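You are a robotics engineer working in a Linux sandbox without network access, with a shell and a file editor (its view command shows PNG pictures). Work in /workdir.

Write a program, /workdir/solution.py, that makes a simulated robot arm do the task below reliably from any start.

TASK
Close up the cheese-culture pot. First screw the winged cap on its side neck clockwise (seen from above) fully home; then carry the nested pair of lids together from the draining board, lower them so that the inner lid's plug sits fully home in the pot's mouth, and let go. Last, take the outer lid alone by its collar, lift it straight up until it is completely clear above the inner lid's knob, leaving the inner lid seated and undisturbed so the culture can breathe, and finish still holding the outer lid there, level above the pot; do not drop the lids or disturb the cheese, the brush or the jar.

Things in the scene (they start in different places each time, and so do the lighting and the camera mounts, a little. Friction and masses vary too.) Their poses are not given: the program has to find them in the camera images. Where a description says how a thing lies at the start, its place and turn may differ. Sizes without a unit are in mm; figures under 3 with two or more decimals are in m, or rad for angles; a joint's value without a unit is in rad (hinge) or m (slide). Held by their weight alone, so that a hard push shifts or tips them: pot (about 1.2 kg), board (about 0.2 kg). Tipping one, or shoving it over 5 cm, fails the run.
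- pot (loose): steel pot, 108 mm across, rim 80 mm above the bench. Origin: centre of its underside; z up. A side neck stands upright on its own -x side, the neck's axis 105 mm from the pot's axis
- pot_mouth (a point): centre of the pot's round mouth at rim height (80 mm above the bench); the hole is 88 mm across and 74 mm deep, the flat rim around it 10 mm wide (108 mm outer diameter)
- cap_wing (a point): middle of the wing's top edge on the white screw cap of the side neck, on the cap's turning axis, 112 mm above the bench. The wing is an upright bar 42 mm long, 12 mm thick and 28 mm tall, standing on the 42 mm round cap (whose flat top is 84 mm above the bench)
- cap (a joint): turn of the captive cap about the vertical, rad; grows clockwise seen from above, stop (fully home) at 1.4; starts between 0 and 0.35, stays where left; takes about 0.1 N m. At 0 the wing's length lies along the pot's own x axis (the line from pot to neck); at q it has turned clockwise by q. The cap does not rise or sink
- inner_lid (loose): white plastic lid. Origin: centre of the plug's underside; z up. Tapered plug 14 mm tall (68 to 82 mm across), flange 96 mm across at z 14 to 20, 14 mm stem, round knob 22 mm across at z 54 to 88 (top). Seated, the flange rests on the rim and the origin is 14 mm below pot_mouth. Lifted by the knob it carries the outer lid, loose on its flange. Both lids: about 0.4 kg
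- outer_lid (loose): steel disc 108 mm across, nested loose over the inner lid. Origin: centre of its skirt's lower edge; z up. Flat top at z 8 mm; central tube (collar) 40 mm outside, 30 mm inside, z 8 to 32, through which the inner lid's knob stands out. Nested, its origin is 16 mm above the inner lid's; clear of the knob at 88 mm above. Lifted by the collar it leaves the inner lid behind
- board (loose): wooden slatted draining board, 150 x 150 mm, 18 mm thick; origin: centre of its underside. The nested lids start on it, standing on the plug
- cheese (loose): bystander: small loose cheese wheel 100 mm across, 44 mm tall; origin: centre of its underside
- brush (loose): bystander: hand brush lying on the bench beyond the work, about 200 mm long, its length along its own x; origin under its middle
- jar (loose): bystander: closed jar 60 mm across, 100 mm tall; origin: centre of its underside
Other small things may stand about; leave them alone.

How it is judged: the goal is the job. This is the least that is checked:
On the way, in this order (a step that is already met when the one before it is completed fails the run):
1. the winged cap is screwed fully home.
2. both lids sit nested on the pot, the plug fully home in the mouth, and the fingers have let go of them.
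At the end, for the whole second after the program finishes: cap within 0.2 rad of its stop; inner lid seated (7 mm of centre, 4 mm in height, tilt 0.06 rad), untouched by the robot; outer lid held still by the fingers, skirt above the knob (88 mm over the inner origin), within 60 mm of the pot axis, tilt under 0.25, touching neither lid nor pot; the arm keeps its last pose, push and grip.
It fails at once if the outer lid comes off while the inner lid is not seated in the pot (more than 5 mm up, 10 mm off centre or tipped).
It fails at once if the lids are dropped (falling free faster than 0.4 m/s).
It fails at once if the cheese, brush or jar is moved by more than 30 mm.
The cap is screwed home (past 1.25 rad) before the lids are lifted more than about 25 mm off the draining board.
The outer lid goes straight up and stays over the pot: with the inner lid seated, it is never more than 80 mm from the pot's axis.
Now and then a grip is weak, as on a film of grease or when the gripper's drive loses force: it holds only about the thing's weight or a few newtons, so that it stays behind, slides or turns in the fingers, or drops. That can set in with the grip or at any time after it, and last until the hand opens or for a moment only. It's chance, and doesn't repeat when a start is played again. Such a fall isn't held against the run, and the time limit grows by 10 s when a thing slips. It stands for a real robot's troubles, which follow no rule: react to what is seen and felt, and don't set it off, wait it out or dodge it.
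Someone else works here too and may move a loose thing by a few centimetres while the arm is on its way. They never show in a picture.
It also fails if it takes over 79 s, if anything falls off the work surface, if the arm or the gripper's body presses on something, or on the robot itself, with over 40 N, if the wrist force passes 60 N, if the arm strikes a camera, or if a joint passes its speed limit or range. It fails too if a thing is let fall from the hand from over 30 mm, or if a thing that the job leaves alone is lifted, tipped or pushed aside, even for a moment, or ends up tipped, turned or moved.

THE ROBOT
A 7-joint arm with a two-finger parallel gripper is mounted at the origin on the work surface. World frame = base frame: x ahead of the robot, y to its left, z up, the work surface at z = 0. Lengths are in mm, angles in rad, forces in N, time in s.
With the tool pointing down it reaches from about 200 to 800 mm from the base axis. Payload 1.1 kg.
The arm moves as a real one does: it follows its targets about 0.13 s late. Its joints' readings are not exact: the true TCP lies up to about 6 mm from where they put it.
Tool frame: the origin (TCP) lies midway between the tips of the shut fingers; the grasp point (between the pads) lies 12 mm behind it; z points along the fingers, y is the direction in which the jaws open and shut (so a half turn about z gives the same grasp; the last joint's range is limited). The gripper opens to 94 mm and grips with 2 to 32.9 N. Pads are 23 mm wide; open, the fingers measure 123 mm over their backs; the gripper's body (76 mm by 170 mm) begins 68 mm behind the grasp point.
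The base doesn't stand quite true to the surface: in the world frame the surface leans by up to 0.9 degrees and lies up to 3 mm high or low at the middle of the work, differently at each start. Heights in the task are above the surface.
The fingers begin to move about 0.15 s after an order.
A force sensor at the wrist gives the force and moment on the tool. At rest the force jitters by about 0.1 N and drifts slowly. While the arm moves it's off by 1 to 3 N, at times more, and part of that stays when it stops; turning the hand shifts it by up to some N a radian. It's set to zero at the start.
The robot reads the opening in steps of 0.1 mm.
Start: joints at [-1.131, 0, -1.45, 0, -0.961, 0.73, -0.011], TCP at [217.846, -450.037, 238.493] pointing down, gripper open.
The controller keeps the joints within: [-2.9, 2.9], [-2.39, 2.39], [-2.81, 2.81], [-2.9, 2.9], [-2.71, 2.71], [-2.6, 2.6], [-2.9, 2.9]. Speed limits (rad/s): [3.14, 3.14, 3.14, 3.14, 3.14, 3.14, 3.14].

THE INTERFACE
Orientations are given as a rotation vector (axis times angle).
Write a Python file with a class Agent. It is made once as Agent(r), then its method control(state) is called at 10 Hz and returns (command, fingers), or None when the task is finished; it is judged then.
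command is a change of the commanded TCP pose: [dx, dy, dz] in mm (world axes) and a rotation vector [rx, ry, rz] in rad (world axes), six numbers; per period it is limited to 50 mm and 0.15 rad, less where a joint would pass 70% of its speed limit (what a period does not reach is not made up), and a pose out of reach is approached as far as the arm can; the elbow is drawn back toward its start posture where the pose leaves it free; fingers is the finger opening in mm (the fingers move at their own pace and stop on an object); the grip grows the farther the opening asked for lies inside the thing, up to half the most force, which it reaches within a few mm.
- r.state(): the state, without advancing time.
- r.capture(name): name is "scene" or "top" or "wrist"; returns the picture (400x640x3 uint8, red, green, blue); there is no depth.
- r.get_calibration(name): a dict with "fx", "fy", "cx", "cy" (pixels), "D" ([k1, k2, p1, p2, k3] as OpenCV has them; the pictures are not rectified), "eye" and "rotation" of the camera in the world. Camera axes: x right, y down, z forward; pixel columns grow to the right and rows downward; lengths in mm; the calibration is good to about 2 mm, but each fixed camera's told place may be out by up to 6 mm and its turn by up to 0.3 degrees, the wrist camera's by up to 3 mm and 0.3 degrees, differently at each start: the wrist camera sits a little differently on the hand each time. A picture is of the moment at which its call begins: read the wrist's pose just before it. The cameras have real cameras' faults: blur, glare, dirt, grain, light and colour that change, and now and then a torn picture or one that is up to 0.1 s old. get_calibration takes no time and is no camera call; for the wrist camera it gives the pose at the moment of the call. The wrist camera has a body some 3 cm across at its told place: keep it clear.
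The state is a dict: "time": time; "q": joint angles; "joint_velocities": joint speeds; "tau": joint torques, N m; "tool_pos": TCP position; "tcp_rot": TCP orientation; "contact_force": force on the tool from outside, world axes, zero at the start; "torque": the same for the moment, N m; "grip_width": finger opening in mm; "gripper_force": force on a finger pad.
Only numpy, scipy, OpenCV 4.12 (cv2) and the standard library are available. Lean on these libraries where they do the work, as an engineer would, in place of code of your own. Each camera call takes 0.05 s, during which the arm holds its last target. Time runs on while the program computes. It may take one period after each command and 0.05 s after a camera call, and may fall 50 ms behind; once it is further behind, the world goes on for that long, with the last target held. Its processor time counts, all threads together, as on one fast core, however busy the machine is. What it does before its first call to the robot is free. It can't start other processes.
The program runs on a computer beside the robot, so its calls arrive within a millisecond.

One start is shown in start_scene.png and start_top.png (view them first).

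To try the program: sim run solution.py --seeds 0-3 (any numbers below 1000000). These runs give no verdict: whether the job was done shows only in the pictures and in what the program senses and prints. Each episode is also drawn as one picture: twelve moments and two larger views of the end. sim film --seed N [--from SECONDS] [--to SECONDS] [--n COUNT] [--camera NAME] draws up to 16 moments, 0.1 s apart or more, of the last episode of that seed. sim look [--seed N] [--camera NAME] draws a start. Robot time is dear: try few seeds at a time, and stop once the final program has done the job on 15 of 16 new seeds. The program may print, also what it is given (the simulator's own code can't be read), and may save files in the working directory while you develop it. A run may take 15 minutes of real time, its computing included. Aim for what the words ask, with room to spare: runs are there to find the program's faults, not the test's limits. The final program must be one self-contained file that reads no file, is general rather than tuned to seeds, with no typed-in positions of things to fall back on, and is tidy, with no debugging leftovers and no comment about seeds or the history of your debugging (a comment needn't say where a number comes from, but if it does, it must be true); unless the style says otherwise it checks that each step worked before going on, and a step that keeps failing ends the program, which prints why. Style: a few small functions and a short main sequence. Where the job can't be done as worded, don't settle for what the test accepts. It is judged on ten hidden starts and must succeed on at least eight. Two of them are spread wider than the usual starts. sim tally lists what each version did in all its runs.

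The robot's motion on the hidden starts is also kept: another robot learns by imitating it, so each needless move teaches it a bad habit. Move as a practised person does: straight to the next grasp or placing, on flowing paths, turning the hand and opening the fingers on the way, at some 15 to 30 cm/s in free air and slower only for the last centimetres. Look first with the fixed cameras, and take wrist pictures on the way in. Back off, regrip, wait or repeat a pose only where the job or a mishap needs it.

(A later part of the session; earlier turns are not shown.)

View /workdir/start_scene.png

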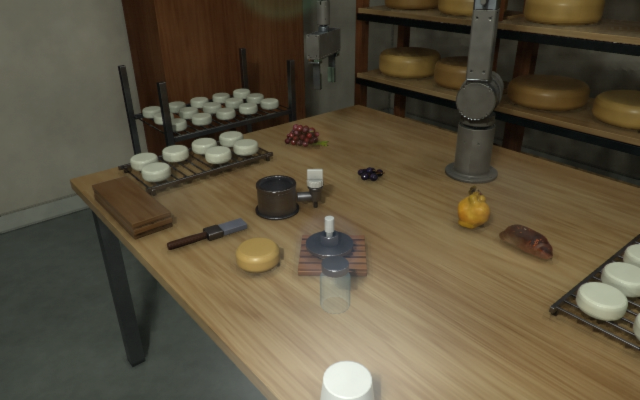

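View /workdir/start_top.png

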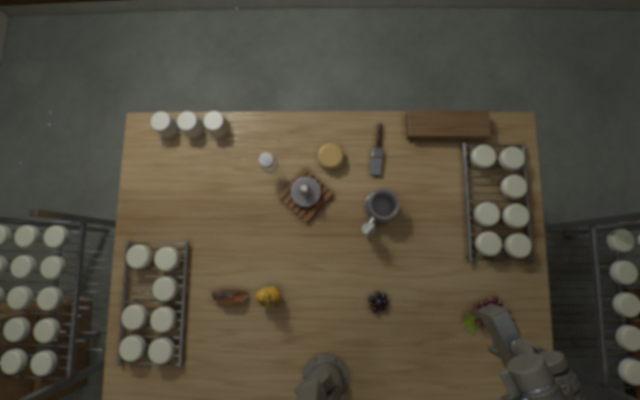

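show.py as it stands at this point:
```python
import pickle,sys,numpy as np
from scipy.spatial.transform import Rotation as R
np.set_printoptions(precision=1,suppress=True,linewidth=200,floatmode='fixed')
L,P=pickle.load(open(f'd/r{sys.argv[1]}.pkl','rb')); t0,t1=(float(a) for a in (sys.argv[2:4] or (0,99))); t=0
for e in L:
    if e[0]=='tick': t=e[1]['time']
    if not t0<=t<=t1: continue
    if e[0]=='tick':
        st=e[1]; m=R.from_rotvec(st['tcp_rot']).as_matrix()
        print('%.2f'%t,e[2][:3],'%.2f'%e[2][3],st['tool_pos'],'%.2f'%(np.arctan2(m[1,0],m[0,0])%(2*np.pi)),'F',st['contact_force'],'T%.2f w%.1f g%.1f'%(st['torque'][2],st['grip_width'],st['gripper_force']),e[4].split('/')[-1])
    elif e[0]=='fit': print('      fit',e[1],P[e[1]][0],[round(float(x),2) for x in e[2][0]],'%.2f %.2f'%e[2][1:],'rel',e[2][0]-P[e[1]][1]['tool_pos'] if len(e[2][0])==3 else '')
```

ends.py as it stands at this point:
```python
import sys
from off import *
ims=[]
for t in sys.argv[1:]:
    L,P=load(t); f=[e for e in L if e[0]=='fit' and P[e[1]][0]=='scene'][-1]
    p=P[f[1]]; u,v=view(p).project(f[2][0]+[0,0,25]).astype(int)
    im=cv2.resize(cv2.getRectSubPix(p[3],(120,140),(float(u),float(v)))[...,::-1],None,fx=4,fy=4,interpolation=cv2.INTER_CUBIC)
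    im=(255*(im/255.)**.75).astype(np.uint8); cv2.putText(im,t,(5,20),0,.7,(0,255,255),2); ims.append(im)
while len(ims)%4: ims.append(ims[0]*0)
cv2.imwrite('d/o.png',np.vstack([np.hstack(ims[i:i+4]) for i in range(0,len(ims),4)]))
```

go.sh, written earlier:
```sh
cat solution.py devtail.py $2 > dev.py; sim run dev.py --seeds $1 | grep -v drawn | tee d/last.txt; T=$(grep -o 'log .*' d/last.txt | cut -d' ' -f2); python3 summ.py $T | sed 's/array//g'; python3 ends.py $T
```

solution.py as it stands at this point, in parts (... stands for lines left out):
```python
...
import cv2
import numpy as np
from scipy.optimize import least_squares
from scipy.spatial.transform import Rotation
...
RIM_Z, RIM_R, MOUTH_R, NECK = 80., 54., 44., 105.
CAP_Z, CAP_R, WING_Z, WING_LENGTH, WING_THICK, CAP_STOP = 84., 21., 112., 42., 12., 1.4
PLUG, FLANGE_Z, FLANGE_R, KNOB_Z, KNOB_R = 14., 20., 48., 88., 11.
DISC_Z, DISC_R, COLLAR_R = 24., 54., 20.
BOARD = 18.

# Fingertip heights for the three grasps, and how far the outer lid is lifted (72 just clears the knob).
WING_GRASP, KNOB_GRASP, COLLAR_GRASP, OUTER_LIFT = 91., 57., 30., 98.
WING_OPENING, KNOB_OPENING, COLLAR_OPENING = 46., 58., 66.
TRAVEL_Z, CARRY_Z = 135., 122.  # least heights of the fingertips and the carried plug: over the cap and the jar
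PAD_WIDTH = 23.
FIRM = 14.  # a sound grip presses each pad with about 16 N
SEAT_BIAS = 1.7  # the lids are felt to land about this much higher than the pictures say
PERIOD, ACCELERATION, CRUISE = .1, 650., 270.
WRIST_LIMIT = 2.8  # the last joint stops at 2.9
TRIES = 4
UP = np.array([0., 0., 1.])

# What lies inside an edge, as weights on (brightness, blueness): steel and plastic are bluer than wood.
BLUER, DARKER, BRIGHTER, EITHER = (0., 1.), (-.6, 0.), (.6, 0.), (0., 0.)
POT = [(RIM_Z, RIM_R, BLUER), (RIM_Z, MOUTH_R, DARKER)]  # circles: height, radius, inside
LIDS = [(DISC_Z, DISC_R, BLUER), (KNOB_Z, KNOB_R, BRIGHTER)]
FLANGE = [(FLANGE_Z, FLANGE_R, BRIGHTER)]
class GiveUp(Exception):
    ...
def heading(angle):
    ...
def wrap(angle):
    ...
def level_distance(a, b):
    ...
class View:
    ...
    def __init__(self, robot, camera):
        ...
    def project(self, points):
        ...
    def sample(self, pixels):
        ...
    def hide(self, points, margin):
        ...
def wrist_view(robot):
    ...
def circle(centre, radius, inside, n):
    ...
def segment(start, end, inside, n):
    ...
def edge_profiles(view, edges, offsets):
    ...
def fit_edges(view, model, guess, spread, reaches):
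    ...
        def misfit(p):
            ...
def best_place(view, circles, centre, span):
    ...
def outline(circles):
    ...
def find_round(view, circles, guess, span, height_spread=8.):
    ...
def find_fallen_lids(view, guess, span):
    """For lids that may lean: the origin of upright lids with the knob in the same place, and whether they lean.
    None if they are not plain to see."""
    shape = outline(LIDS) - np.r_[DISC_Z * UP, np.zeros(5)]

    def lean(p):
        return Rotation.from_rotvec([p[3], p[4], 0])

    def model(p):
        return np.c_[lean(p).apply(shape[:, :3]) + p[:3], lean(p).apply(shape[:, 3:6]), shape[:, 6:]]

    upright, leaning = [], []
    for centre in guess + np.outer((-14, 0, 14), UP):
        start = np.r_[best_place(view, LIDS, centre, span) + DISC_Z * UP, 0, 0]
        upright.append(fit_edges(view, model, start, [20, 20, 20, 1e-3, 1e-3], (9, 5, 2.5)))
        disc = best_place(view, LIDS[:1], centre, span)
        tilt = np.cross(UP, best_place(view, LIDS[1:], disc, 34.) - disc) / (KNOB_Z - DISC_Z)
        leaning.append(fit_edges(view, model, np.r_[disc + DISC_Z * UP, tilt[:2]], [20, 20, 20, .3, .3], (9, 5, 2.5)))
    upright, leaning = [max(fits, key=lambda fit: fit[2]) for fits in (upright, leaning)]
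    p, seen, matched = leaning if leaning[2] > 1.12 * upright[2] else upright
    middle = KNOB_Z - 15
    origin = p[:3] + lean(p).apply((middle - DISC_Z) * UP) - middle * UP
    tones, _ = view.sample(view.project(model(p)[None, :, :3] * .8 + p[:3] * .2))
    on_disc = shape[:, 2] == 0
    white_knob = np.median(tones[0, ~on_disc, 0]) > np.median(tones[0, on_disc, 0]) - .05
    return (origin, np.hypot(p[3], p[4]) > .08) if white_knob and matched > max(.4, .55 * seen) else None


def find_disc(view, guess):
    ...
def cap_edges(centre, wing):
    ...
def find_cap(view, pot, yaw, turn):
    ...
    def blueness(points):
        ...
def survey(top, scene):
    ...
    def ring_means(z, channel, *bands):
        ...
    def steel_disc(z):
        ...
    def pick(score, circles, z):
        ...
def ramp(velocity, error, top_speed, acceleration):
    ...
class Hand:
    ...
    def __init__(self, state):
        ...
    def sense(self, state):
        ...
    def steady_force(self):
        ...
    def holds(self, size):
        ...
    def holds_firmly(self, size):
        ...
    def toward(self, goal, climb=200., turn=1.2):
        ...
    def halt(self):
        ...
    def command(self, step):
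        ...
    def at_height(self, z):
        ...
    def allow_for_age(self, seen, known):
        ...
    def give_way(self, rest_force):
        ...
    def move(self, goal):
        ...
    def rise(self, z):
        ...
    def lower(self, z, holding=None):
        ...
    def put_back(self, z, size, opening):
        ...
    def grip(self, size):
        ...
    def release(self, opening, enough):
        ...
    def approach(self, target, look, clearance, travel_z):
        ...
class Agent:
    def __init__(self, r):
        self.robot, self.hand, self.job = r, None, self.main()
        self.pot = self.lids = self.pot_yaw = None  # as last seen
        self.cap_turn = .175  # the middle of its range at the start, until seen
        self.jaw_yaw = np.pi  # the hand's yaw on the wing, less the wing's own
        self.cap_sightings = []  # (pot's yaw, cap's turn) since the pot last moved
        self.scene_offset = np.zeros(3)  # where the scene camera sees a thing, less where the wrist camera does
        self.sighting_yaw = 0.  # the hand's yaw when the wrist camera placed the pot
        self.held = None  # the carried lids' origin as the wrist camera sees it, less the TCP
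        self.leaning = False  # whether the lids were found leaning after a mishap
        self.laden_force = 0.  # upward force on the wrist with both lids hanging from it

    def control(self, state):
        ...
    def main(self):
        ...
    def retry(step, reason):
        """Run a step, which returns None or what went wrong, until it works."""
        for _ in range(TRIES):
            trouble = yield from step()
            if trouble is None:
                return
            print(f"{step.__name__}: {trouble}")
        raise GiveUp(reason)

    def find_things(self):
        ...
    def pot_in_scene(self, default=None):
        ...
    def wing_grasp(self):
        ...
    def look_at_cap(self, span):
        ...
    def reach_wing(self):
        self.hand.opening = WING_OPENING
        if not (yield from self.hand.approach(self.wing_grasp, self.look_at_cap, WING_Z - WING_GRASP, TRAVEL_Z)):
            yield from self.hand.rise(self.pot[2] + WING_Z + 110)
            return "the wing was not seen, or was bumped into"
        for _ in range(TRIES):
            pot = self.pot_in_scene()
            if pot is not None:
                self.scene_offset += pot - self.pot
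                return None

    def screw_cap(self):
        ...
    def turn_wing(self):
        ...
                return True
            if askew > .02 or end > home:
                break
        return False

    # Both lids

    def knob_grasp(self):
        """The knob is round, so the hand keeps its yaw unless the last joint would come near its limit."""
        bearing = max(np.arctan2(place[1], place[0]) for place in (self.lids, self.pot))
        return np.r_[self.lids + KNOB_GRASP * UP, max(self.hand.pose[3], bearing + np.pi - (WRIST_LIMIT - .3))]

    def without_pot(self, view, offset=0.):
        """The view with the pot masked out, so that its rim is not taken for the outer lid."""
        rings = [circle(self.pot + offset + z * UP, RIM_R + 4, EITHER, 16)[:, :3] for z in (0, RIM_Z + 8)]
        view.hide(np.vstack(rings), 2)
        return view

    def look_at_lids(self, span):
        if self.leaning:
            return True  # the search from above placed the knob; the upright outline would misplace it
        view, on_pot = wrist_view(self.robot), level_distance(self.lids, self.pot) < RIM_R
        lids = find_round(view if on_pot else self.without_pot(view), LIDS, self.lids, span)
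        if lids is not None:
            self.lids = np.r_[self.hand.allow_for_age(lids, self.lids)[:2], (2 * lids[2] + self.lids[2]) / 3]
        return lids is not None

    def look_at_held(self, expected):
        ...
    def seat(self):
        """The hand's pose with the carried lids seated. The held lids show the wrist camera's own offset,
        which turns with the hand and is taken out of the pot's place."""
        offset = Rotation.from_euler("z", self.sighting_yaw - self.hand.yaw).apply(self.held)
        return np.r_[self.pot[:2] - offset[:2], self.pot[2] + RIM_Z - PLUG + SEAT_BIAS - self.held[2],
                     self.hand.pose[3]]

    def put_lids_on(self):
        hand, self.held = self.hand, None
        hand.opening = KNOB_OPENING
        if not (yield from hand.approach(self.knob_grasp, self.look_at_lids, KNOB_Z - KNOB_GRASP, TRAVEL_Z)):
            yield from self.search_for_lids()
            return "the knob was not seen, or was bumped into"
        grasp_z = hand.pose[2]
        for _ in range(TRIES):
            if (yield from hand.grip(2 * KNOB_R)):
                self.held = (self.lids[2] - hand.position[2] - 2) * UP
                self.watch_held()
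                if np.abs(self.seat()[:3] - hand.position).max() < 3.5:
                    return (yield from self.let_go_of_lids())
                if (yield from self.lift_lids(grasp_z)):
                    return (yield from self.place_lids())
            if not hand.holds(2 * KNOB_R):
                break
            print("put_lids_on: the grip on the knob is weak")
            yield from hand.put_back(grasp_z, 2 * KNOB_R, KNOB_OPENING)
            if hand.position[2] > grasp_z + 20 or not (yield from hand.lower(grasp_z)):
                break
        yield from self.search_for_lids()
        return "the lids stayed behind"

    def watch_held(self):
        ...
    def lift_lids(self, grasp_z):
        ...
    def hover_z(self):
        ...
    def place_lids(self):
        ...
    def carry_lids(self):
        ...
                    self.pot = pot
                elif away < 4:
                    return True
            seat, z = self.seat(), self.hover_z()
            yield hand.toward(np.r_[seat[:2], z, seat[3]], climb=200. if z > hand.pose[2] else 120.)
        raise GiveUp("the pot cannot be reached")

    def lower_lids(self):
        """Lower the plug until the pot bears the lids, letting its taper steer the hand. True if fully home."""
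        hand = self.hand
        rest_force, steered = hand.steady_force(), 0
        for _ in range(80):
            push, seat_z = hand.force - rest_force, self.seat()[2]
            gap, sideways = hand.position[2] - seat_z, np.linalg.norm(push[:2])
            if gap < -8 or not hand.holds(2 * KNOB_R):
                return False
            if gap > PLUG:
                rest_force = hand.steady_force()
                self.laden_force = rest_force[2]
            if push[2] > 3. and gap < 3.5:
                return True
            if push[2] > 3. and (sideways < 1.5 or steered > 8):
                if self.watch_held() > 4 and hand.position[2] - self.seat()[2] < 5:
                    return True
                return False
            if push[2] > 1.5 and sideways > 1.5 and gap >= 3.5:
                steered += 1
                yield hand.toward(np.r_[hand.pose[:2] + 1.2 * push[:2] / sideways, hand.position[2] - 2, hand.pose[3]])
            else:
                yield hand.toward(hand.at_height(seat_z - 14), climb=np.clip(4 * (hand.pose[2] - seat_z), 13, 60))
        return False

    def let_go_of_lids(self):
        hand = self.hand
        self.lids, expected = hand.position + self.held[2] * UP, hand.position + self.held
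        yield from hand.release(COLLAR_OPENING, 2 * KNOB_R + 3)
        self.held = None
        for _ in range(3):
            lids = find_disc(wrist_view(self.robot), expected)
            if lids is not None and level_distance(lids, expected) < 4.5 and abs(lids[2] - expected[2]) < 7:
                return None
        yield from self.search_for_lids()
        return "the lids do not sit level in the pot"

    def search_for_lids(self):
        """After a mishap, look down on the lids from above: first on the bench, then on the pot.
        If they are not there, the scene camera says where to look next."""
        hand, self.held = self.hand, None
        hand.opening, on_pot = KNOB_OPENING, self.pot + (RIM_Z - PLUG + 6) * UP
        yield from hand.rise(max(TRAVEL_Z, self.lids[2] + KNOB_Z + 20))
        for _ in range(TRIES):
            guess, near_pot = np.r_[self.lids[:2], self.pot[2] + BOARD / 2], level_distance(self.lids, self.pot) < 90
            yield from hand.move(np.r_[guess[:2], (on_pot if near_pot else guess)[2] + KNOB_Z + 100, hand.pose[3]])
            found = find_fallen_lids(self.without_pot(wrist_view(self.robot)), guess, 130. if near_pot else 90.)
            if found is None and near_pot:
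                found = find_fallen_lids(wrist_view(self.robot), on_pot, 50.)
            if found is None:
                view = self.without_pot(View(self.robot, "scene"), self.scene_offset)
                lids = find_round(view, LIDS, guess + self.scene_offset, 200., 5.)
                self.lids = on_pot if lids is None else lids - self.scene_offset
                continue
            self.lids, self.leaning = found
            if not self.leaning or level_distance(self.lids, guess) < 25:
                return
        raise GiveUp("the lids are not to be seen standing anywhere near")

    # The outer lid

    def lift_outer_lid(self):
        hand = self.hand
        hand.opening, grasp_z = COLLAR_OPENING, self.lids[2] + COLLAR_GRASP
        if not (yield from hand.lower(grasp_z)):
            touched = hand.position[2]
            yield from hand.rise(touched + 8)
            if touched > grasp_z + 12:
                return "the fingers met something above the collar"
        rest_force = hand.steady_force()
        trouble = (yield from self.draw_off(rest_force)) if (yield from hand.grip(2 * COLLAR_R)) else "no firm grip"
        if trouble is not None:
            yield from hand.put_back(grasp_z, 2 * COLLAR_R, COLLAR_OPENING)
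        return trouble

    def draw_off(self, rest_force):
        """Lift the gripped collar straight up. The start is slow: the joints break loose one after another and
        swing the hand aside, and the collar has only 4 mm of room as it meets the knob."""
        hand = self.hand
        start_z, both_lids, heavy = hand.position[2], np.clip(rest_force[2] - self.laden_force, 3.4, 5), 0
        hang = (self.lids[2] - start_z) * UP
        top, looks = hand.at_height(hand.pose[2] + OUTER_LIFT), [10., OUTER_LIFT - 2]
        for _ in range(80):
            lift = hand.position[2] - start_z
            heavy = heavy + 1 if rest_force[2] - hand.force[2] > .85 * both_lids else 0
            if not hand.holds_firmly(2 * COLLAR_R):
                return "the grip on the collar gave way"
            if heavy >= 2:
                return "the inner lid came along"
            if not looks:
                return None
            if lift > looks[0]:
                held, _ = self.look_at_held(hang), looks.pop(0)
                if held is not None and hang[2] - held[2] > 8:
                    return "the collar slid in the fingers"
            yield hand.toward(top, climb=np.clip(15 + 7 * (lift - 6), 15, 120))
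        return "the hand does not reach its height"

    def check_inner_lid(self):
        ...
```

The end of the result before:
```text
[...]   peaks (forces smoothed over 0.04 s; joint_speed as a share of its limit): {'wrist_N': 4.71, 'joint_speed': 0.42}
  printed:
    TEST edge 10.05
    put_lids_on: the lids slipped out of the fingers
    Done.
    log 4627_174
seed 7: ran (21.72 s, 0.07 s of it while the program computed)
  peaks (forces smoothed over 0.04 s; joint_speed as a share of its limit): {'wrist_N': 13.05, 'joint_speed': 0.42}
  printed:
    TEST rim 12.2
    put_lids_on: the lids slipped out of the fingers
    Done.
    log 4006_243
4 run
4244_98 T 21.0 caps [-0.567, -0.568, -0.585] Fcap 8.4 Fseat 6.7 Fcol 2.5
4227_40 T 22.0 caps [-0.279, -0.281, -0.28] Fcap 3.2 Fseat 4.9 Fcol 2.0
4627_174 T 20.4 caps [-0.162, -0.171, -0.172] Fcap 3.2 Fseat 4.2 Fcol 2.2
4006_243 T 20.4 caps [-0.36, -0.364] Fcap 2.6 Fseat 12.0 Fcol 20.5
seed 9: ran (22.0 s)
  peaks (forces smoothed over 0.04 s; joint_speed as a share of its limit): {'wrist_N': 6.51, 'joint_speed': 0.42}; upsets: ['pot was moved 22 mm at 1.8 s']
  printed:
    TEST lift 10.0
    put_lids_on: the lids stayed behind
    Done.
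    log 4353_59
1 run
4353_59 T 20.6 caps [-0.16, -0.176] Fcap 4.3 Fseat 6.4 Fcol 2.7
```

```bash
cd /workdir; python3 show.py 4006_243 12.2 21 | grep -v "fit 1[45]"; python3 ends.py 4244_98 4227_40 4627_174 4006_243 4353_59; sim film --seed 7 --from 12.3 --to 19 --n 16 --camera wrist
```

View /workdir/d/o.png

```text
12.20 [623.6 117.4 188.8] 1.36 [606.7  75.5 194.0] 1.36 F [ 0.5  0.2 -3.5] T0.00 w21.5 g16.4 carry_lids
12.35 [627.6 128.1 184.5] 1.36 [616.5 101.6 193.1] 1.37 F [ 0.1 -0.6 -3.6] T0.00 w21.5 g16.4 carry_lids
12.45 [628.1 129.6 190.0] 1.36 [621.9 113.9 192.3] 1.37 F [-0.2 -0.7  0.8] T0.00 w22.8 g0.0 move
12.55 [625.1 122.1 201.9] 1.36 [626.9 124.7 189.9] 1.37 F [ 0.2  0.2 -0.7] T-0.00 w23.4 g0.0 move
12.65 [622.6 115.7 216.9] 1.36 [627.3 128.2 191.1] 1.37 F [-0.2  0.6 -0.4] T0.01 w28.0 g0.0 move
12.75 [621.9 113.9 231.9] 1.36 [626.1 127.5 196.9] 1.37 F [ 0.5  0.4 -0.9] T0.00 w45.7 g0.0 move
12.85 [621.9 113.9 246.9] 1.36 [622.8 122.3 210.6] 1.37 F [-0.6  0.1 -0.9] T-0.00 w56.4 g0.0 move
12.95 [621.9 113.9 257.6] 1.36 [622.5 117.7 228.4] 1.37 F [-0.6 -0.2  0.3] T0.01 w57.8 g0.0 move
13.05 [621.9 113.9 263.5] 1.36 [622.7 115.5 244.6] 1.37 F [-0.1 -0.5 -0.0] T-0.00 w58.0 g0.0 move
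13.15 [621.9 113.9 264.6] 1.36 [622.8 114.5 256.3] 1.37 F [-0.2 -0.2  0.2] T-0.00 w58.0 g0.0 move
      fit 16 wrist [627.15, 126.66, 102.09, -0.0, -0.0] 0.83 0.39 rel 
      fit 16 wrist [625.21, 122.51, 107.5, -0.32, 0.07] 0.82 0.64 rel 
      fit 16 wrist [626.87, 126.79, 101.91, -0.0, -0.0] 0.84 0.51 rel 
      fit 16 wrist [625.27, 122.57, 107.34, -0.32, 0.07] 0.82 0.64 rel 
      fit 16 wrist [622.85, 120.95, 112.96, -0.0, -0.0] 0.84 0.44 rel 
      fit 16 wrist [621.54, 119.4, 110.2, 0.6, -0.39] 0.87 0.55 rel 
13.25 [623.6 120.1 256.0] 1.36 [622.7 114.0 263.0] 1.37 F [ 0.1 -0.1  0.1] T0.00 w58.0 g0.0 approach
13.52 [626.5 130.6 240.8] 1.36 [622.0 113.5 265.3] 1.36 F [ 0.0 -0.5 -0.0] T-0.00 w58.0 g0.0 approach
13.62 [628.1 136.5 223.8] 1.36 [624.1 114.6 264.8] 1.36 F [-0.4 -0.9  0.8] T-0.01 w58.0 g0.0 approach
13.72 [628.4 137.7 209.6] 1.36 [628.4 122.8 253.4] 1.36 F [-0.2 -0.7 -0.1] T0.01 w58.0 g0.0 approach
13.82 [628.4 137.7 198.1] 1.36 [628.9 131.0 232.8] 1.36 F [ 0.3 -0.3  0.2] T-0.00 w58.0 g0.0 approach
13.92 [628.4 137.7 185.3] 1.36 [628.3 135.1 214.5] 1.36 F [ 0.4 -0.4 -0.9] T-0.00 w58.0 g0.0 approach
14.02 [628.4 137.7 174.6] 1.36 [628.3 136.5 201.2] 1.36 F [ 0.0 -0.5 -0.3] T-0.00 w58.0 g0.0 approach
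14.12 [628.4 137.7 165.9] 1.36 [628.6 137.0 189.2] 1.36 F [-0.3 -0.1  0.0] T0.01 w58.0 g0.0 approach
14.22 [628.4 137.7 159.0] 1.36 [628.4 137.1 178.0] 1.36 F [-0.8 -0.2  0.3] T0.01 w58.0 g0.0 approach
14.32 [628.4 137.7 153.5] 1.36 [628.4 137.2 168.6] 1.36 F [-0.2 -0.4 -0.3] T-0.01 w58.0 g0.0 approach
14.42 [628.4 137.7 148.0] 1.36 [628.4 137.2 161.3] 1.36 F [ 0.2 -0.2 -0.3] T0.01 w58.0 g0.0 approach
14.52 [628.4 137.7 142.5] 1.36 [628.6 137.3 155.4] 1.36 F [-0.2 -0.2 -0.2] T0.01 w58.0 g0.0 approach
14.62 [628.4 137.7 138.1] 1.36 [628.7 137.3 150.0] 1.36 F [-0.1 -0.2 -0.5] T0.01 w58.0 g0.0 approach
14.72 [628.4 137.7 138.1] 1.36 [628.6 137.3 144.6] 1.36 F [ 0.1 -0.3  0.1] T0.00 w58.0 g0.0 grip
14.82 [628.4 137.7 138.1] 1.36 [628.4 137.3 140.1] 1.36 F [ 0.2 -0.3 -0.0] T-0.00 w58.0 g0.0 grip
14.92 [628.4 137.7 138.1] 1.36 [628.3 137.3 138.8] 1.36 F [ 0.2 -0.5  0.2] T0.00 w53.5 g0.0 grip
15.02 [628.4 137.7 138.1] 1.36 [628.5 137.3 138.8] 1.36 F [ 0.2 -0.6  0.0] T-0.00 w35.9 g0.0 grip
15.12 [628.4 137.7 138.1] 1.36 [628.5 137.4 138.8] 1.36 F [-1.1  0.5  0.7] T-0.01 w21.5 g16.4 grip
      fit 17 wrist [630.01, 139.03, 80.73] 0.61 0.08 rel [  1.5   1.7 -58.1]
      fit 17 wrist [625.62, 133.17, 58.93] 0.66 0.18 rel [ -2.9  -4.2 -79.9]
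15.22 [628.4 137.7 143.0] 1.36 [628.5 137.4 138.8] 1.36 F [-0.9  0.5  0.4] T-0.02 w21.5 g16.4 lift_lids
15.37 [628.4 137.7 147.9] 1.36 [628.5 137.4 138.8] 1.36 F [-1.0  0.5  0.5] T-0.00 w21.5 g16.4 lift_lids
15.47 [628.4 137.7 152.9] 1.36 [628.2 137.3 138.9] 1.36 F [ 0.8  0.5 -0.2] T0.02 w21.7 g16.4 lift_lids
15.57 [628.4 137.7 156.5] 1.36 [627.2 137.1 141.1] 1.36 F [ 0.1 -0.2 -2.9] T-0.01 w21.5 g16.4 lift_lids
      fit 18 scene [627.79, 140.28, 4.59] 0.00 0.00 rel [   1.2    3.4 -140.7]
15.67 [628.4 137.7 150.5] 1.36 [626.5 136.9 145.3] 1.36 F [-0.3 -0.9 -3.8] T0.01 w21.5 g16.4 lower_lids
15.82 [628.4 137.7 144.5] 1.36 [628.1 137.2 152.2] 1.36 F [ 0.7 -0.2 -3.1] T0.01 w21.5 g16.4 lower_lids
15.92 [628.4 137.7 139.5] 1.36 [628.6 137.3 152.5] 1.36 F [-0.4 -0.2 -4.2] T-0.01 w21.5 g16.4 lower_lids
16.02 [628.4 137.7 136.6] 1.36 [629.9 137.6 150.6] 1.36 F [-0.2 -0.2 -2.9] T-0.01 w21.5 g16.4 lower_lids
16.12 [628.4 137.7 134.8] 1.36 [629.1 137.4 145.9] 1.36 F [-0.1 -0.1 -2.8] T-0.00 w21.5 g16.4 lower_lids
16.22 [628.4 137.7 133.5] 1.36 [629.1 137.4 142.6] 1.36 F [-0.1 -0.4 -3.3] T0.01 w21.5 g16.4 lower_lids
16.32 [628.4 137.7 132.2] 1.36 [629.1 137.4 140.6] 1.36 F [-0.7 -0.5 -2.1] T-0.00 w21.5 g16.4 lower_lids
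16.42 [627.6 138.5 136.3] 1.36 [628.6 137.5 138.4] 1.36 F [-2.5  2.1  4.6] T0.01 w21.5 g16.4 lower_lids
16.52 [626.4 138.9 135.9] 1.36 [628.9 137.9 137.9] 1.37 F [-2.5  0.6  5.8] T0.00 w21.5 g16.4 lower_lids
16.62 [625.4 138.4 135.8] 1.36 [628.9 138.2 137.8] 1.36 F [-1.8 -1.0  4.4] T-0.01 w21.5 g16.4 lower_lids
      fit 19 wrist [627.86, 135.63, 75.49] 0.62 0.26 rel [ -1.0  -2.8 -62.0]
      fit 19 wrist [628.08, 136.66, 60.17] 0.64 0.39 rel [ -0.7  -1.7 -77.4]
16.72 [625.4 138.4 135.8] 1.36 [628.8 138.4 137.5] 1.36 F [-1.0 -0.2  8.9] T-0.02 w21.5 g16.4 release
16.87 [625.4 138.4 135.8] 1.36 [628.9 138.8 137.0] 1.37 F [-0.8  0.7 11.9] T0.01 w21.7 g16.4 release
      fit 20 wrist [627.8, 136.27, 60.56] 0.63 0.33 rel [ -0.3  -2.3 -75.2]
      fit 20 wrist [627.34, 138.14, 55.63] 0.63 0.38 rel [ -0.8  -0.4 -80.1]
      fit 21 wrist [628.19, 136.54, 60.9] 0.61 0.37 rel [  1.0  -1.8 -73.6]
      fit 21 wrist [627.47, 138.08, 56.54] 0.61 0.37 rel [  0.3  -0.2 -78.0]
16.97 [625.4 138.4 129.3] 1.36 [628.1 138.5 135.7] 1.37 F [-0.1 -0.4 -0.4] T-0.01 w26.1 g0.0 lower
17.17 [625.4 138.4 117.6] 1.36 [626.5 138.2 133.4] 1.37 F [ 0.1 -0.7  0.5] T-0.00 w61.5 g0.0 lower
17.27 [625.4 138.4 109.4] 1.36 [626.0 138.1 130.0] 1.37 F [ 0.4 -0.6  0.3] T0.00 w65.5 g0.0 lower
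17.37 [625.4 138.4 103.6] 1.36 [624.8 137.9 123.5] 1.37 F [ 0.0 -0.5  0.7] T-0.00 w65.9 g0.0 lower
17.47 [625.4 138.4  99.1] 1.36 [625.3 137.9 115.3] 1.37 F [ 0.1 -0.9 -0.5] T-0.01 w66.0 g0.0 lower
17.57 [625.4 138.4  94.6] 1.36 [625.1 137.9 107.5] 1.37 F [ 0.0 -0.2 -0.4] T-0.00 w66.0 g0.0 lower
17.67 [625.4 138.4  90.3] 1.36 [626.1 138.1 102.6] 1.37 F [ 0.5 -0.6  0.4] T-0.00 w66.0 g0.0 lower
17.77 [625.4 138.4  97.2] 1.36 [625.6 138.0  97.2] 1.37 F [-4.9  0.1 19.9] T-0.08 w66.0 g11.5 grip
17.87 [625.3 138.4  97.2] 1.36 [627.4 138.4  97.1] 1.37 F [-2.3 -0.5 11.2] T-0.04 w65.9 g5.8 grip
17.97 [625.3 138.4  97.2] 1.36 [627.8 138.5  97.1] 1.37 F [ 1.8 -0.4  7.2] T0.00 w61.5 g3.5 grip
18.07 [624.9 138.3  97.2] 1.36 [627.2 138.4  97.0] 1.37 F [-4.8 -1.2 10.6] T-0.03 w44.0 g10.0 grip
18.17 [624.9 138.3  97.2] 1.36 [627.4 138.4  97.1] 1.37 F [ 0.6 -0.5  7.2] T0.01 w40.1 g17.5 grip
18.27 [624.9 138.3  98.7] 1.36 [627.4 138.4  97.1] 1.37 F [ 0.5 -0.7  7.2] T0.00 w40.1 g17.5 draw_off
18.37 [624.9 138.3 100.2] 1.36 [627.4 138.4  97.1] 1.37 F [ 0.6 -0.7  7.3] T-0.01 w40.1 g17.5 draw_off
18.47 [624.9 138.3 101.7] 1.36 [627.4 138.4  97.1] 1.37 F [ 0.6 -0.7  7.2] T0.01 w40.1 g17.5 draw_off
18.57 [624.9 138.3 103.2] 1.36 [627.4 138.4  97.1] 1.37 F [ 0.6 -0.7  7.2] T-0.01 w40.1 g17.5 draw_off
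18.67 [624.9 138.3 104.7] 1.36 [627.2 138.3  97.1] 1.37 F [ 1.5 -0.2  6.9] T0.01 w40.1 g17.6 draw_off
18.77 [624.9 138.3 106.2] 1.36 [626.5 138.2  97.2] 1.37 F [ 1.3 -0.3  4.8] T-0.00 w40.1 g17.1 draw_off
18.87 [624.9 138.3 107.7] 1.36 [625.0 137.9  97.4] 1.37 F [ 1.4 -0.1  3.1] T0.01 w40.1 g16.9 draw_off
18.97 [624.9 138.3 109.2] 1.36 [623.1 137.5  98.2] 1.37 F [ 1.8 -0.1 -2.3] T0.02 w40.1 g16.6 draw_off
19.07 [624.9 138.3 110.7] 1.36 [622.8 137.4 101.6] 1.37 F [ 1.1 -0.1 -1.9] T0.01 w40.1 g16.7 draw_off
19.17 [624.9 138.3 114.1] 1.36 [623.1 137.5 105.8] 1.37 F [ 0.5 -0.6 -1.9] T0.01 w40.1 g16.7 draw_off
      fit 22 wrist [622.46, 135.29, 76.44] 0.56 0.36 rel [ -1.6  -2.4 -33.0]
      fit 22 wrist [624.38, 139.33, 41.76] 0.59 0.24 rel [  0.3   1.6 -67.7]
19.27 [624.9 138.3 120.1] 1.36 [624.1 137.7 109.5] 1.37 F [ 0.1 -0.4 -1.3] T-0.00 w40.1 g16.7 draw_off
19.42 [624.9 138.3 129.7] 1.36 [624.7 137.8 114.6] 1.37 F [-0.1 -0.5 -1.8] T0.00 w40.1 g16.7 draw_off
19.52 [624.9 138.3 141.7] 1.36 [624.4 137.8 119.5] 1.37 F [-0.4 -0.0 -2.4] T0.01 w40.1 g16.7 draw_off
19.62 [624.9 138.3 153.7] 1.36 [624.5 137.8 128.5] 1.37 F [ 0.1 -0.3 -1.9] T0.01 w40.1 g16.7 draw_off
19.72 [624.9 138.3 165.7] 1.36 [625.0 137.9 140.4] 1.37 F [ 0.4 -0.6 -1.6] T0.00 w40.1 g16.7 draw_off
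19.82 [624.9 138.3 177.7] 1.36 [625.3 137.9 152.8] 1.37 F [-0.1 -0.2 -1.4] T0.02 w40.1 g16.7 draw_off
19.92 [624.9 138.3 188.3] 1.36 [625.3 137.9 164.8] 1.37 F [-0.1  0.1 -1.7] T0.00 w40.1 g16.7 draw_off
20.02 [624.9 138.3 194.1] 1.36 [625.2 137.9 176.5] 1.37 F [ 0.1 -0.6 -1.6] T-0.00 w40.1 g16.7 draw_off
20.12 [624.9 138.3 195.2] 1.36 [625.4 138.0 187.1] 1.37 F [-0.2  0.4 -0.8] T0.01 w40.1 g16.7 draw_off
      fit 23 wrist [624.35, 135.41, 160.96] 0.58 0.37 rel [ -1.2  -2.6 -32.9]
      fit 23 wrist [625.14, 137.59, 125.57] 0.60 0.23 rel [ -0.5  -0.4 -68.3]
20.22 [624.9 138.3 195.2] 1.36 [625.6 138.0 193.9] 1.37 F [ 0.4  0.5 -1.0] T-0.01 w40.1 g16.7 draw_off
      fit 24 scene [611.52, 123.98, 60.17] 1.00 0.95 rel [ -13.6  -13.9 -135.8]
20.37 [624.9 138.3 195.2] 1.36 [625.1 137.9 196.0] 1.37 F [ 0.2 -0.2 -1.7] T0.01 w40.1 g16.7 
picture: /workdir/pics/part_4_7.png
```

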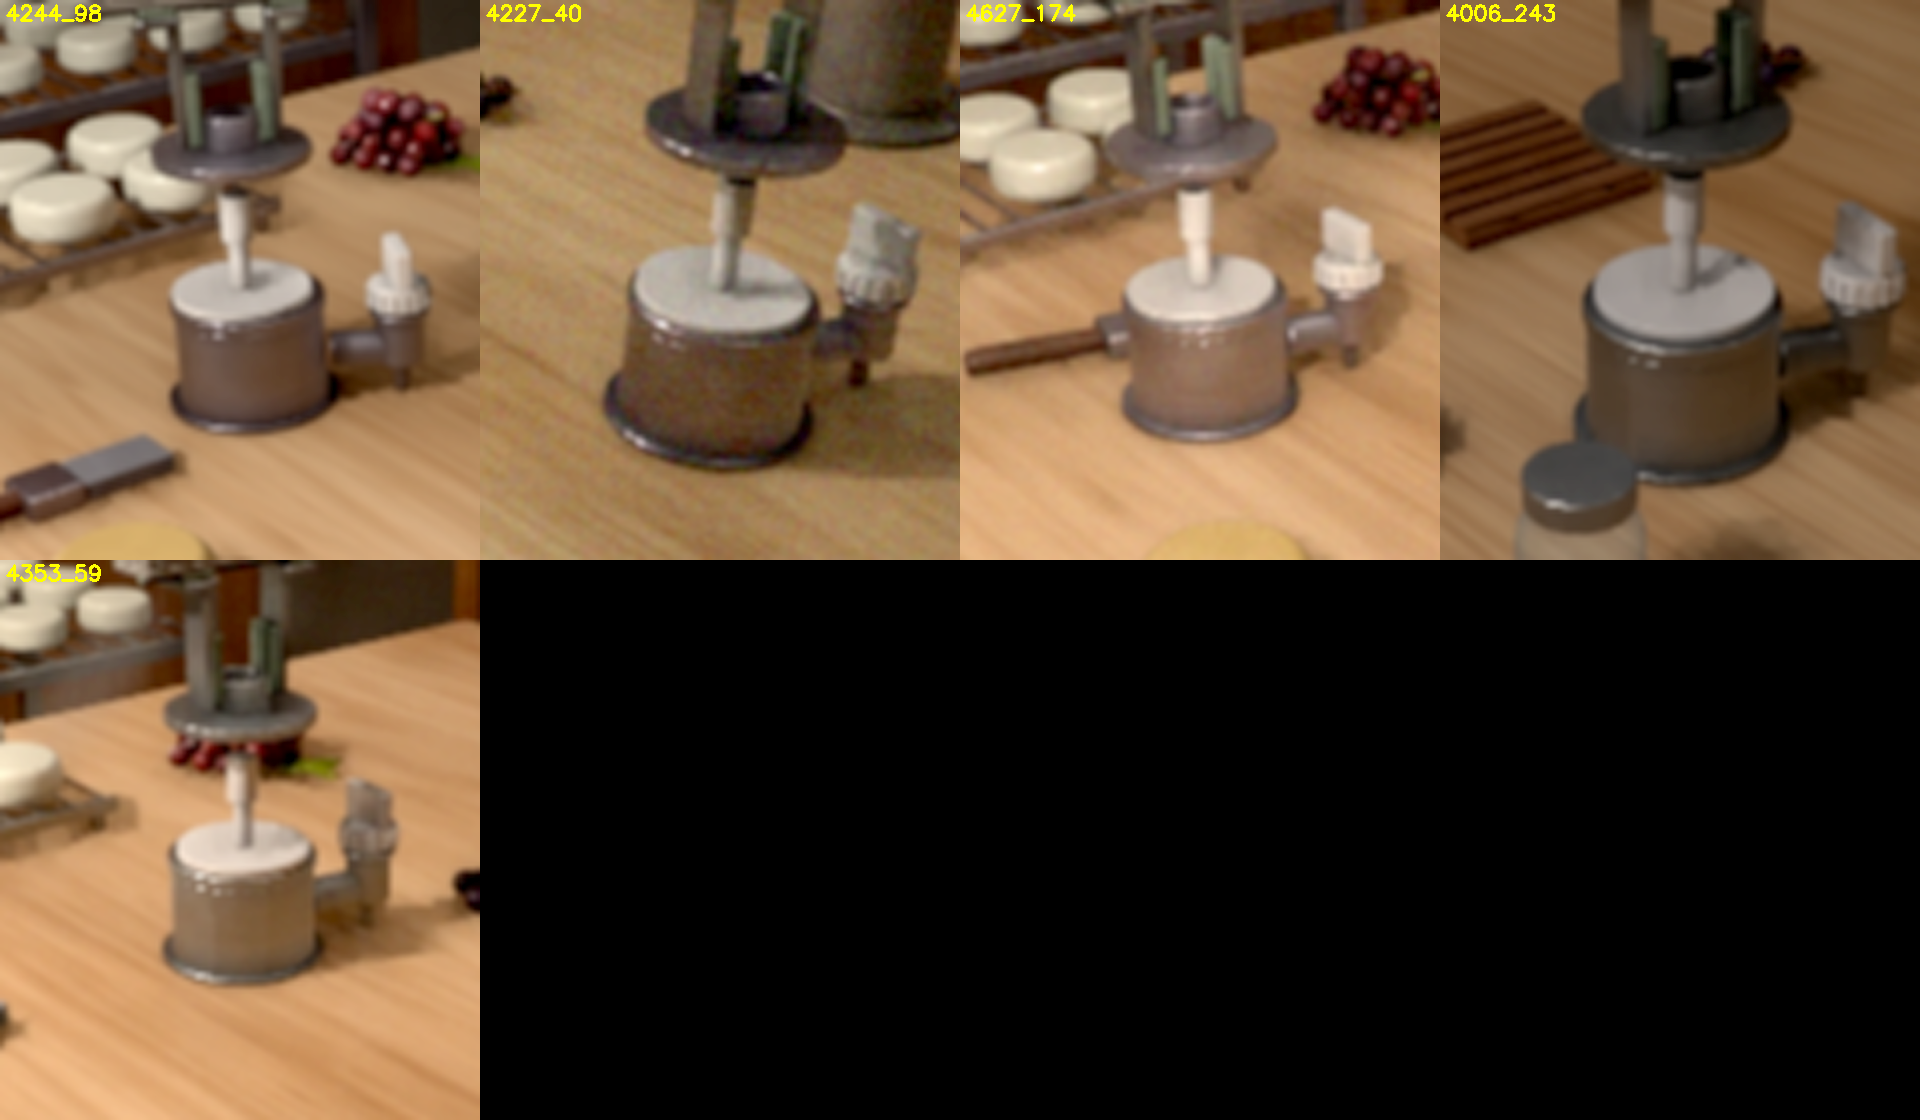

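```bash
cd /workdir; python3 - <<'E'
exec(open('ed.py').read())
rep('''the origin of upright lids with the knob in the same place, and whether they lean.
    None if they are not plain to see."""''','''the origin of upright lids with the knob in the same place, and the bearing of
    the axis they lean about (None if they stand upright). None if they are not plain to see."""''')
rep("    return (origin, np.hypot(p[3], p[4]) > .08) if white_knob and matched > max(.4, .55 * seen) else None",
"""    if not white_knob or matched < max(.4, .55 * seen):
        return None
    return origin, np.arctan2(p[4], p[3]) if np.hypot(p[3], p[4]) > .08 else None""")
rep("self.leaning = False  # whether the lids were found leaning after a mishap","self.lean_axis = None  # its bearing, if the lids were found leaning after a mishap")
between("    def knob_grasp(","    def without_pot(",'''    def knob_grasp(self):
        """The knob is round, so the hand keeps its yaw, unless the last joint would come near its limit
        or the lids lean: then the jaws close in the direction that straightens them."""
        bearing = max(np.arctan2(place[1], place[0]) for place in (self.lids, self.pot))
        least = bearing + np.pi - (WRIST_LIMIT - .3)
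        yaw = max(self.hand.pose[3], least) if self.lean_axis is None else least + (self.lean_axis - least) % np.pi
        return np.r_[self.lids + KNOB_GRASP * UP, yaw]

''')
rep("        if self.leaning:\n","        if self.lean_axis is not None:\n")
rep('''            self.lids, self.leaning = found
            if not self.leaning or''','''            self.lids, self.lean_axis = found
            if self.lean_axis is None or''')
rep('''        for _ in range(TRIES):
            if (yield from self.carry_lids()) and (yield from self.lower_lids()):
                return (yield from self.let_go_of_lids())
            if hand.holds(2 * KNOB_R):
                print("put_lids_on: the plug did not go home")
''','''        for attempt in range(TRIES):
            if (yield from self.carry_lids()) and (yield from self.lower_lids()):
                return (yield from self.let_go_of_lids())
            if hand.holds(2 * KNOB_R):
                print("put_lids_on: the plug did not go home")
                if attempt > 0 and -8 < self.seat_gap() < PLUG - 3:  # in the mouth, but askew in the fingers
                    return (yield from self.let_go_of_lids())
''')
rep('''    def put_lids_on(self):''','''    def seat_gap(self):
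        return self.hand.position[2] - self.seat()[2]

    def put_lids_on(self):''')
between("    def lower_lids(","    def search_for_lids(",'''    def lower_lids(self):
        """Lower the plug until the pot bears the lids, letting its taper steer the hand. True if fully home."""
        hand = self.hand
        rest_force, steered = hand.steady_force(), 0
        for _ in range(80):
            push, gap, seat_z = hand.force - rest_force, self.seat_gap(), self.seat()[2]
            borne, sideways = push[2] > 3., np.linalg.norm(push[:2])
            if gap < -8 or not hand.holds(2 * KNOB_R):
                return False
            if gap > PLUG and push[2] < 1.5:
                rest_force = hand.steady_force()
                self.laden_force = rest_force[2]
            if borne and gap < SEAT_TOLERANCE:
                self.held[2] += min(gap, 0)
                return True
            if borne and (sideways < 1.5 or steered > 8):
                yield hand.halt()
                held = self.look_at_held(self.held)
                slid_home = held is not None and abs(gap - (self.held[2] - held[2])) < SEAT_TOLERANCE
                self.held = held if slid_home else self.held
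                return slid_home
            if push[2] > 1.5 and sideways > 1.5 and gap >= SEAT_TOLERANCE:
                steered += 1
                yield hand.toward(np.r_[hand.pose[:2] + 1.2 * push[:2] / sideways, hand.position[2] - 2, hand.pose[3]])
            else:
                yield hand.toward(hand.at_height(seat_z - 14), climb=np.clip(4 * (hand.pose[2] - seat_z), 13, 60))
        return False

    def let_go_of_lids(self):
        """Open the fingers, and see that the lids stay where they were set down, fully home."""
        hand, felt_home = self.hand, self.seat_gap() < SEAT_TOLERANCE
        self.lids, expected = hand.position + self.held[2] * UP, hand.position + self.held
        hand.pose[:2] += 0
        yield from hand.release(COLLAR_OPENING, 2 * KNOB_R + 3)
        self.held = None
        for _ in range(3 if felt_home else 0):
            lids = find_disc(wrist_view(self.robot), expected)
            if lids is not None and level_distance(lids, expected) < 4.5 and abs(lids[2] - expected[2]) < 7:
                return None
        yield from self.search_for_lids()
        return "the lids do not sit level in the pot"

''')
rep("        hand.pose[:2] += 0\n","")
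rep("                self.held[2] += min(gap, 0)\n","")
rep("np.abs(self.seat()[:3] - hand.position).max() < 3.5:\n","self.lean_axis is None and np.abs(self.seat()[:3] - hand.position).max() < SEAT_TOLERANCE:\n")
rep("SEAT_BIAS = 1.7 ","SEAT_TOLERANCE = 3.5\nSEAT_BIAS = 1.7 ")
between("    def lift_outer_lid(","        hang = (self.lids[2] - start_z)",'''    def lift_outer_lid(self):
        hand = self.hand
        hand.opening, grasp_z = COLLAR_OPENING, self.lids[2] + COLLAR_GRASP
        if not (yield from hand.lower(grasp_z)):
            touched = hand.position[2]
            yield from hand.rise(touched + 9)
            if touched > grasp_z + 12:
                return "the fingers met something above the collar"
            self.lids[2] = touched - DISC_Z
        trouble = (yield from self.draw_off()) if (yield from hand.grip(2 * COLLAR_R)) else "no firm grip"
        if trouble is not None:
            yield from hand.put_back(self.lids[2] + COLLAR_GRASP, 2 * COLLAR_R, COLLAR_OPENING)
        return trouble

    def draw_off(self):
        """Lift the gripped collar straight up. The start is slow: the joints break loose one after another and
        swing the hand aside, and the collar has only 4 mm of room as it meets the knob."""
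        hand = self.hand
        start_z, heavy = hand.position[2], 0
        both_lids = min(self.laden_force + .6, hand.steady_force()[2] - 2.9)  # force that only both together give
''')
rep("heavy = heavy + 1 if rest_force[2] - hand.force[2] > .85 * both_lids else 0","heavy = heavy + 1 if hand.force[2] < both_lids else 0")
save()
E
(cat drop.py; echo "MODES={4006:'rim',4244:'rim',4508:'x'}"; echo "_C=Agent
class Agent(_C):
    def find_things(s):
        global WRIST_LIMIT
        yield from _C.find_things(s)
        if int(abs(_PICS[0][2]['eye'][0]*10))==4508: WRIST_LIMIT=0.2") | sed "s/away<45/away<90/; s/n<3:/n<2:/" > d/m.py; bash go.sh 7-8 d/m.py 2>&1 | grep -v "^   [psc][oc][ten]"; bash go.sh 4-4 d/m.py 2>&1 | grep -v "^   [psc][oc][ten]"; python3 ends.py 4006_243 4508_99 4244_98
```

View /workdir/d/o.png

```text
seed 7: ran (17.3 s, 0.25 s of it while the program computed)
  peaks (forces smoothed over 0.04 s; joint_speed as a share of its limit): {'wrist_N': 4.47, 'joint_speed': 0.42}
  printed:
    put_lids_on: the grip on the knob is weak
    TEST rim 13.65
    Giving up: the lids are not to be seen standing anywhere near
    log 4006_243
seed 8: stopped at 76.15 s: the program stopped with an error, or used up its computing time (76.15 s)
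  peaks (forces smoothed over 0.04 s; joint_speed as a share of its limit): {'wrist_N': 11.19, 'joint_speed': 0.41}; upsets: ['pot was moved 16 mm at 2.3 s']
  printed:
    Traceback (most recent call last):
      File "/workdir/dev.py", line 859, in control
        o=_B.control(s,st)
      File "/workdir/dev.py", line 852, in control
        _pk.dump((_LOG,_PICS),open('d/r%s.pkl'%tag,'wb')); print('log',tag); return None
        ~~~~~~~~^^^^^^^^^^^^^^^^^^^^^^^^^^^^^^^^^^^^^^^^^
    OSError: [Errno 27] File too large
    screw_cap: the wrist ran out of travel
    put_lids_on: the knob was not seen, or was bumped into
    put_lids_on: the knob was not seen, or was bumped into
2 run
4006_243 T 15.4 caps [-0.36, -0.364] Fcap 2.6 Fseat 0.0 Fcol 0.0
seed 4: ran (17.02 s, 0.17 s of it while the program computed)
  peaks (forces smoothed over 0.04 s; joint_speed as a share of its limit): {'wrist_N': 8.12, 'joint_speed': 0.42}
  printed:
    TEST rim 11.75
    Giving up: the lids are not to be seen standing anywhere near
    log 4244_98
1 run
4244_98 T 15.6 caps [-0.567, -0.568, -0.585] Fcap 8.4 Fseat 0.0 Fcol 0.0
Traceback (most recent call last):
  File "/workdir/ends.py", line 5, in <module>
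    L,P=load(t); f=[e for e in L if e[0]=='fit' and P[e[1]][0]=='scene'][-1]
        ~~~~^^^
  File "/workdir/off.py", line 8, in load
    def load(t): return pickle.load(open(f'd/r{t}.pkl','rb'))
                        ~~~~~~~~~~~^^^^^^^^^^^^^^^^^^^^^^^^^^
_pickle.UnpicklingError: pickle data was truncated
```

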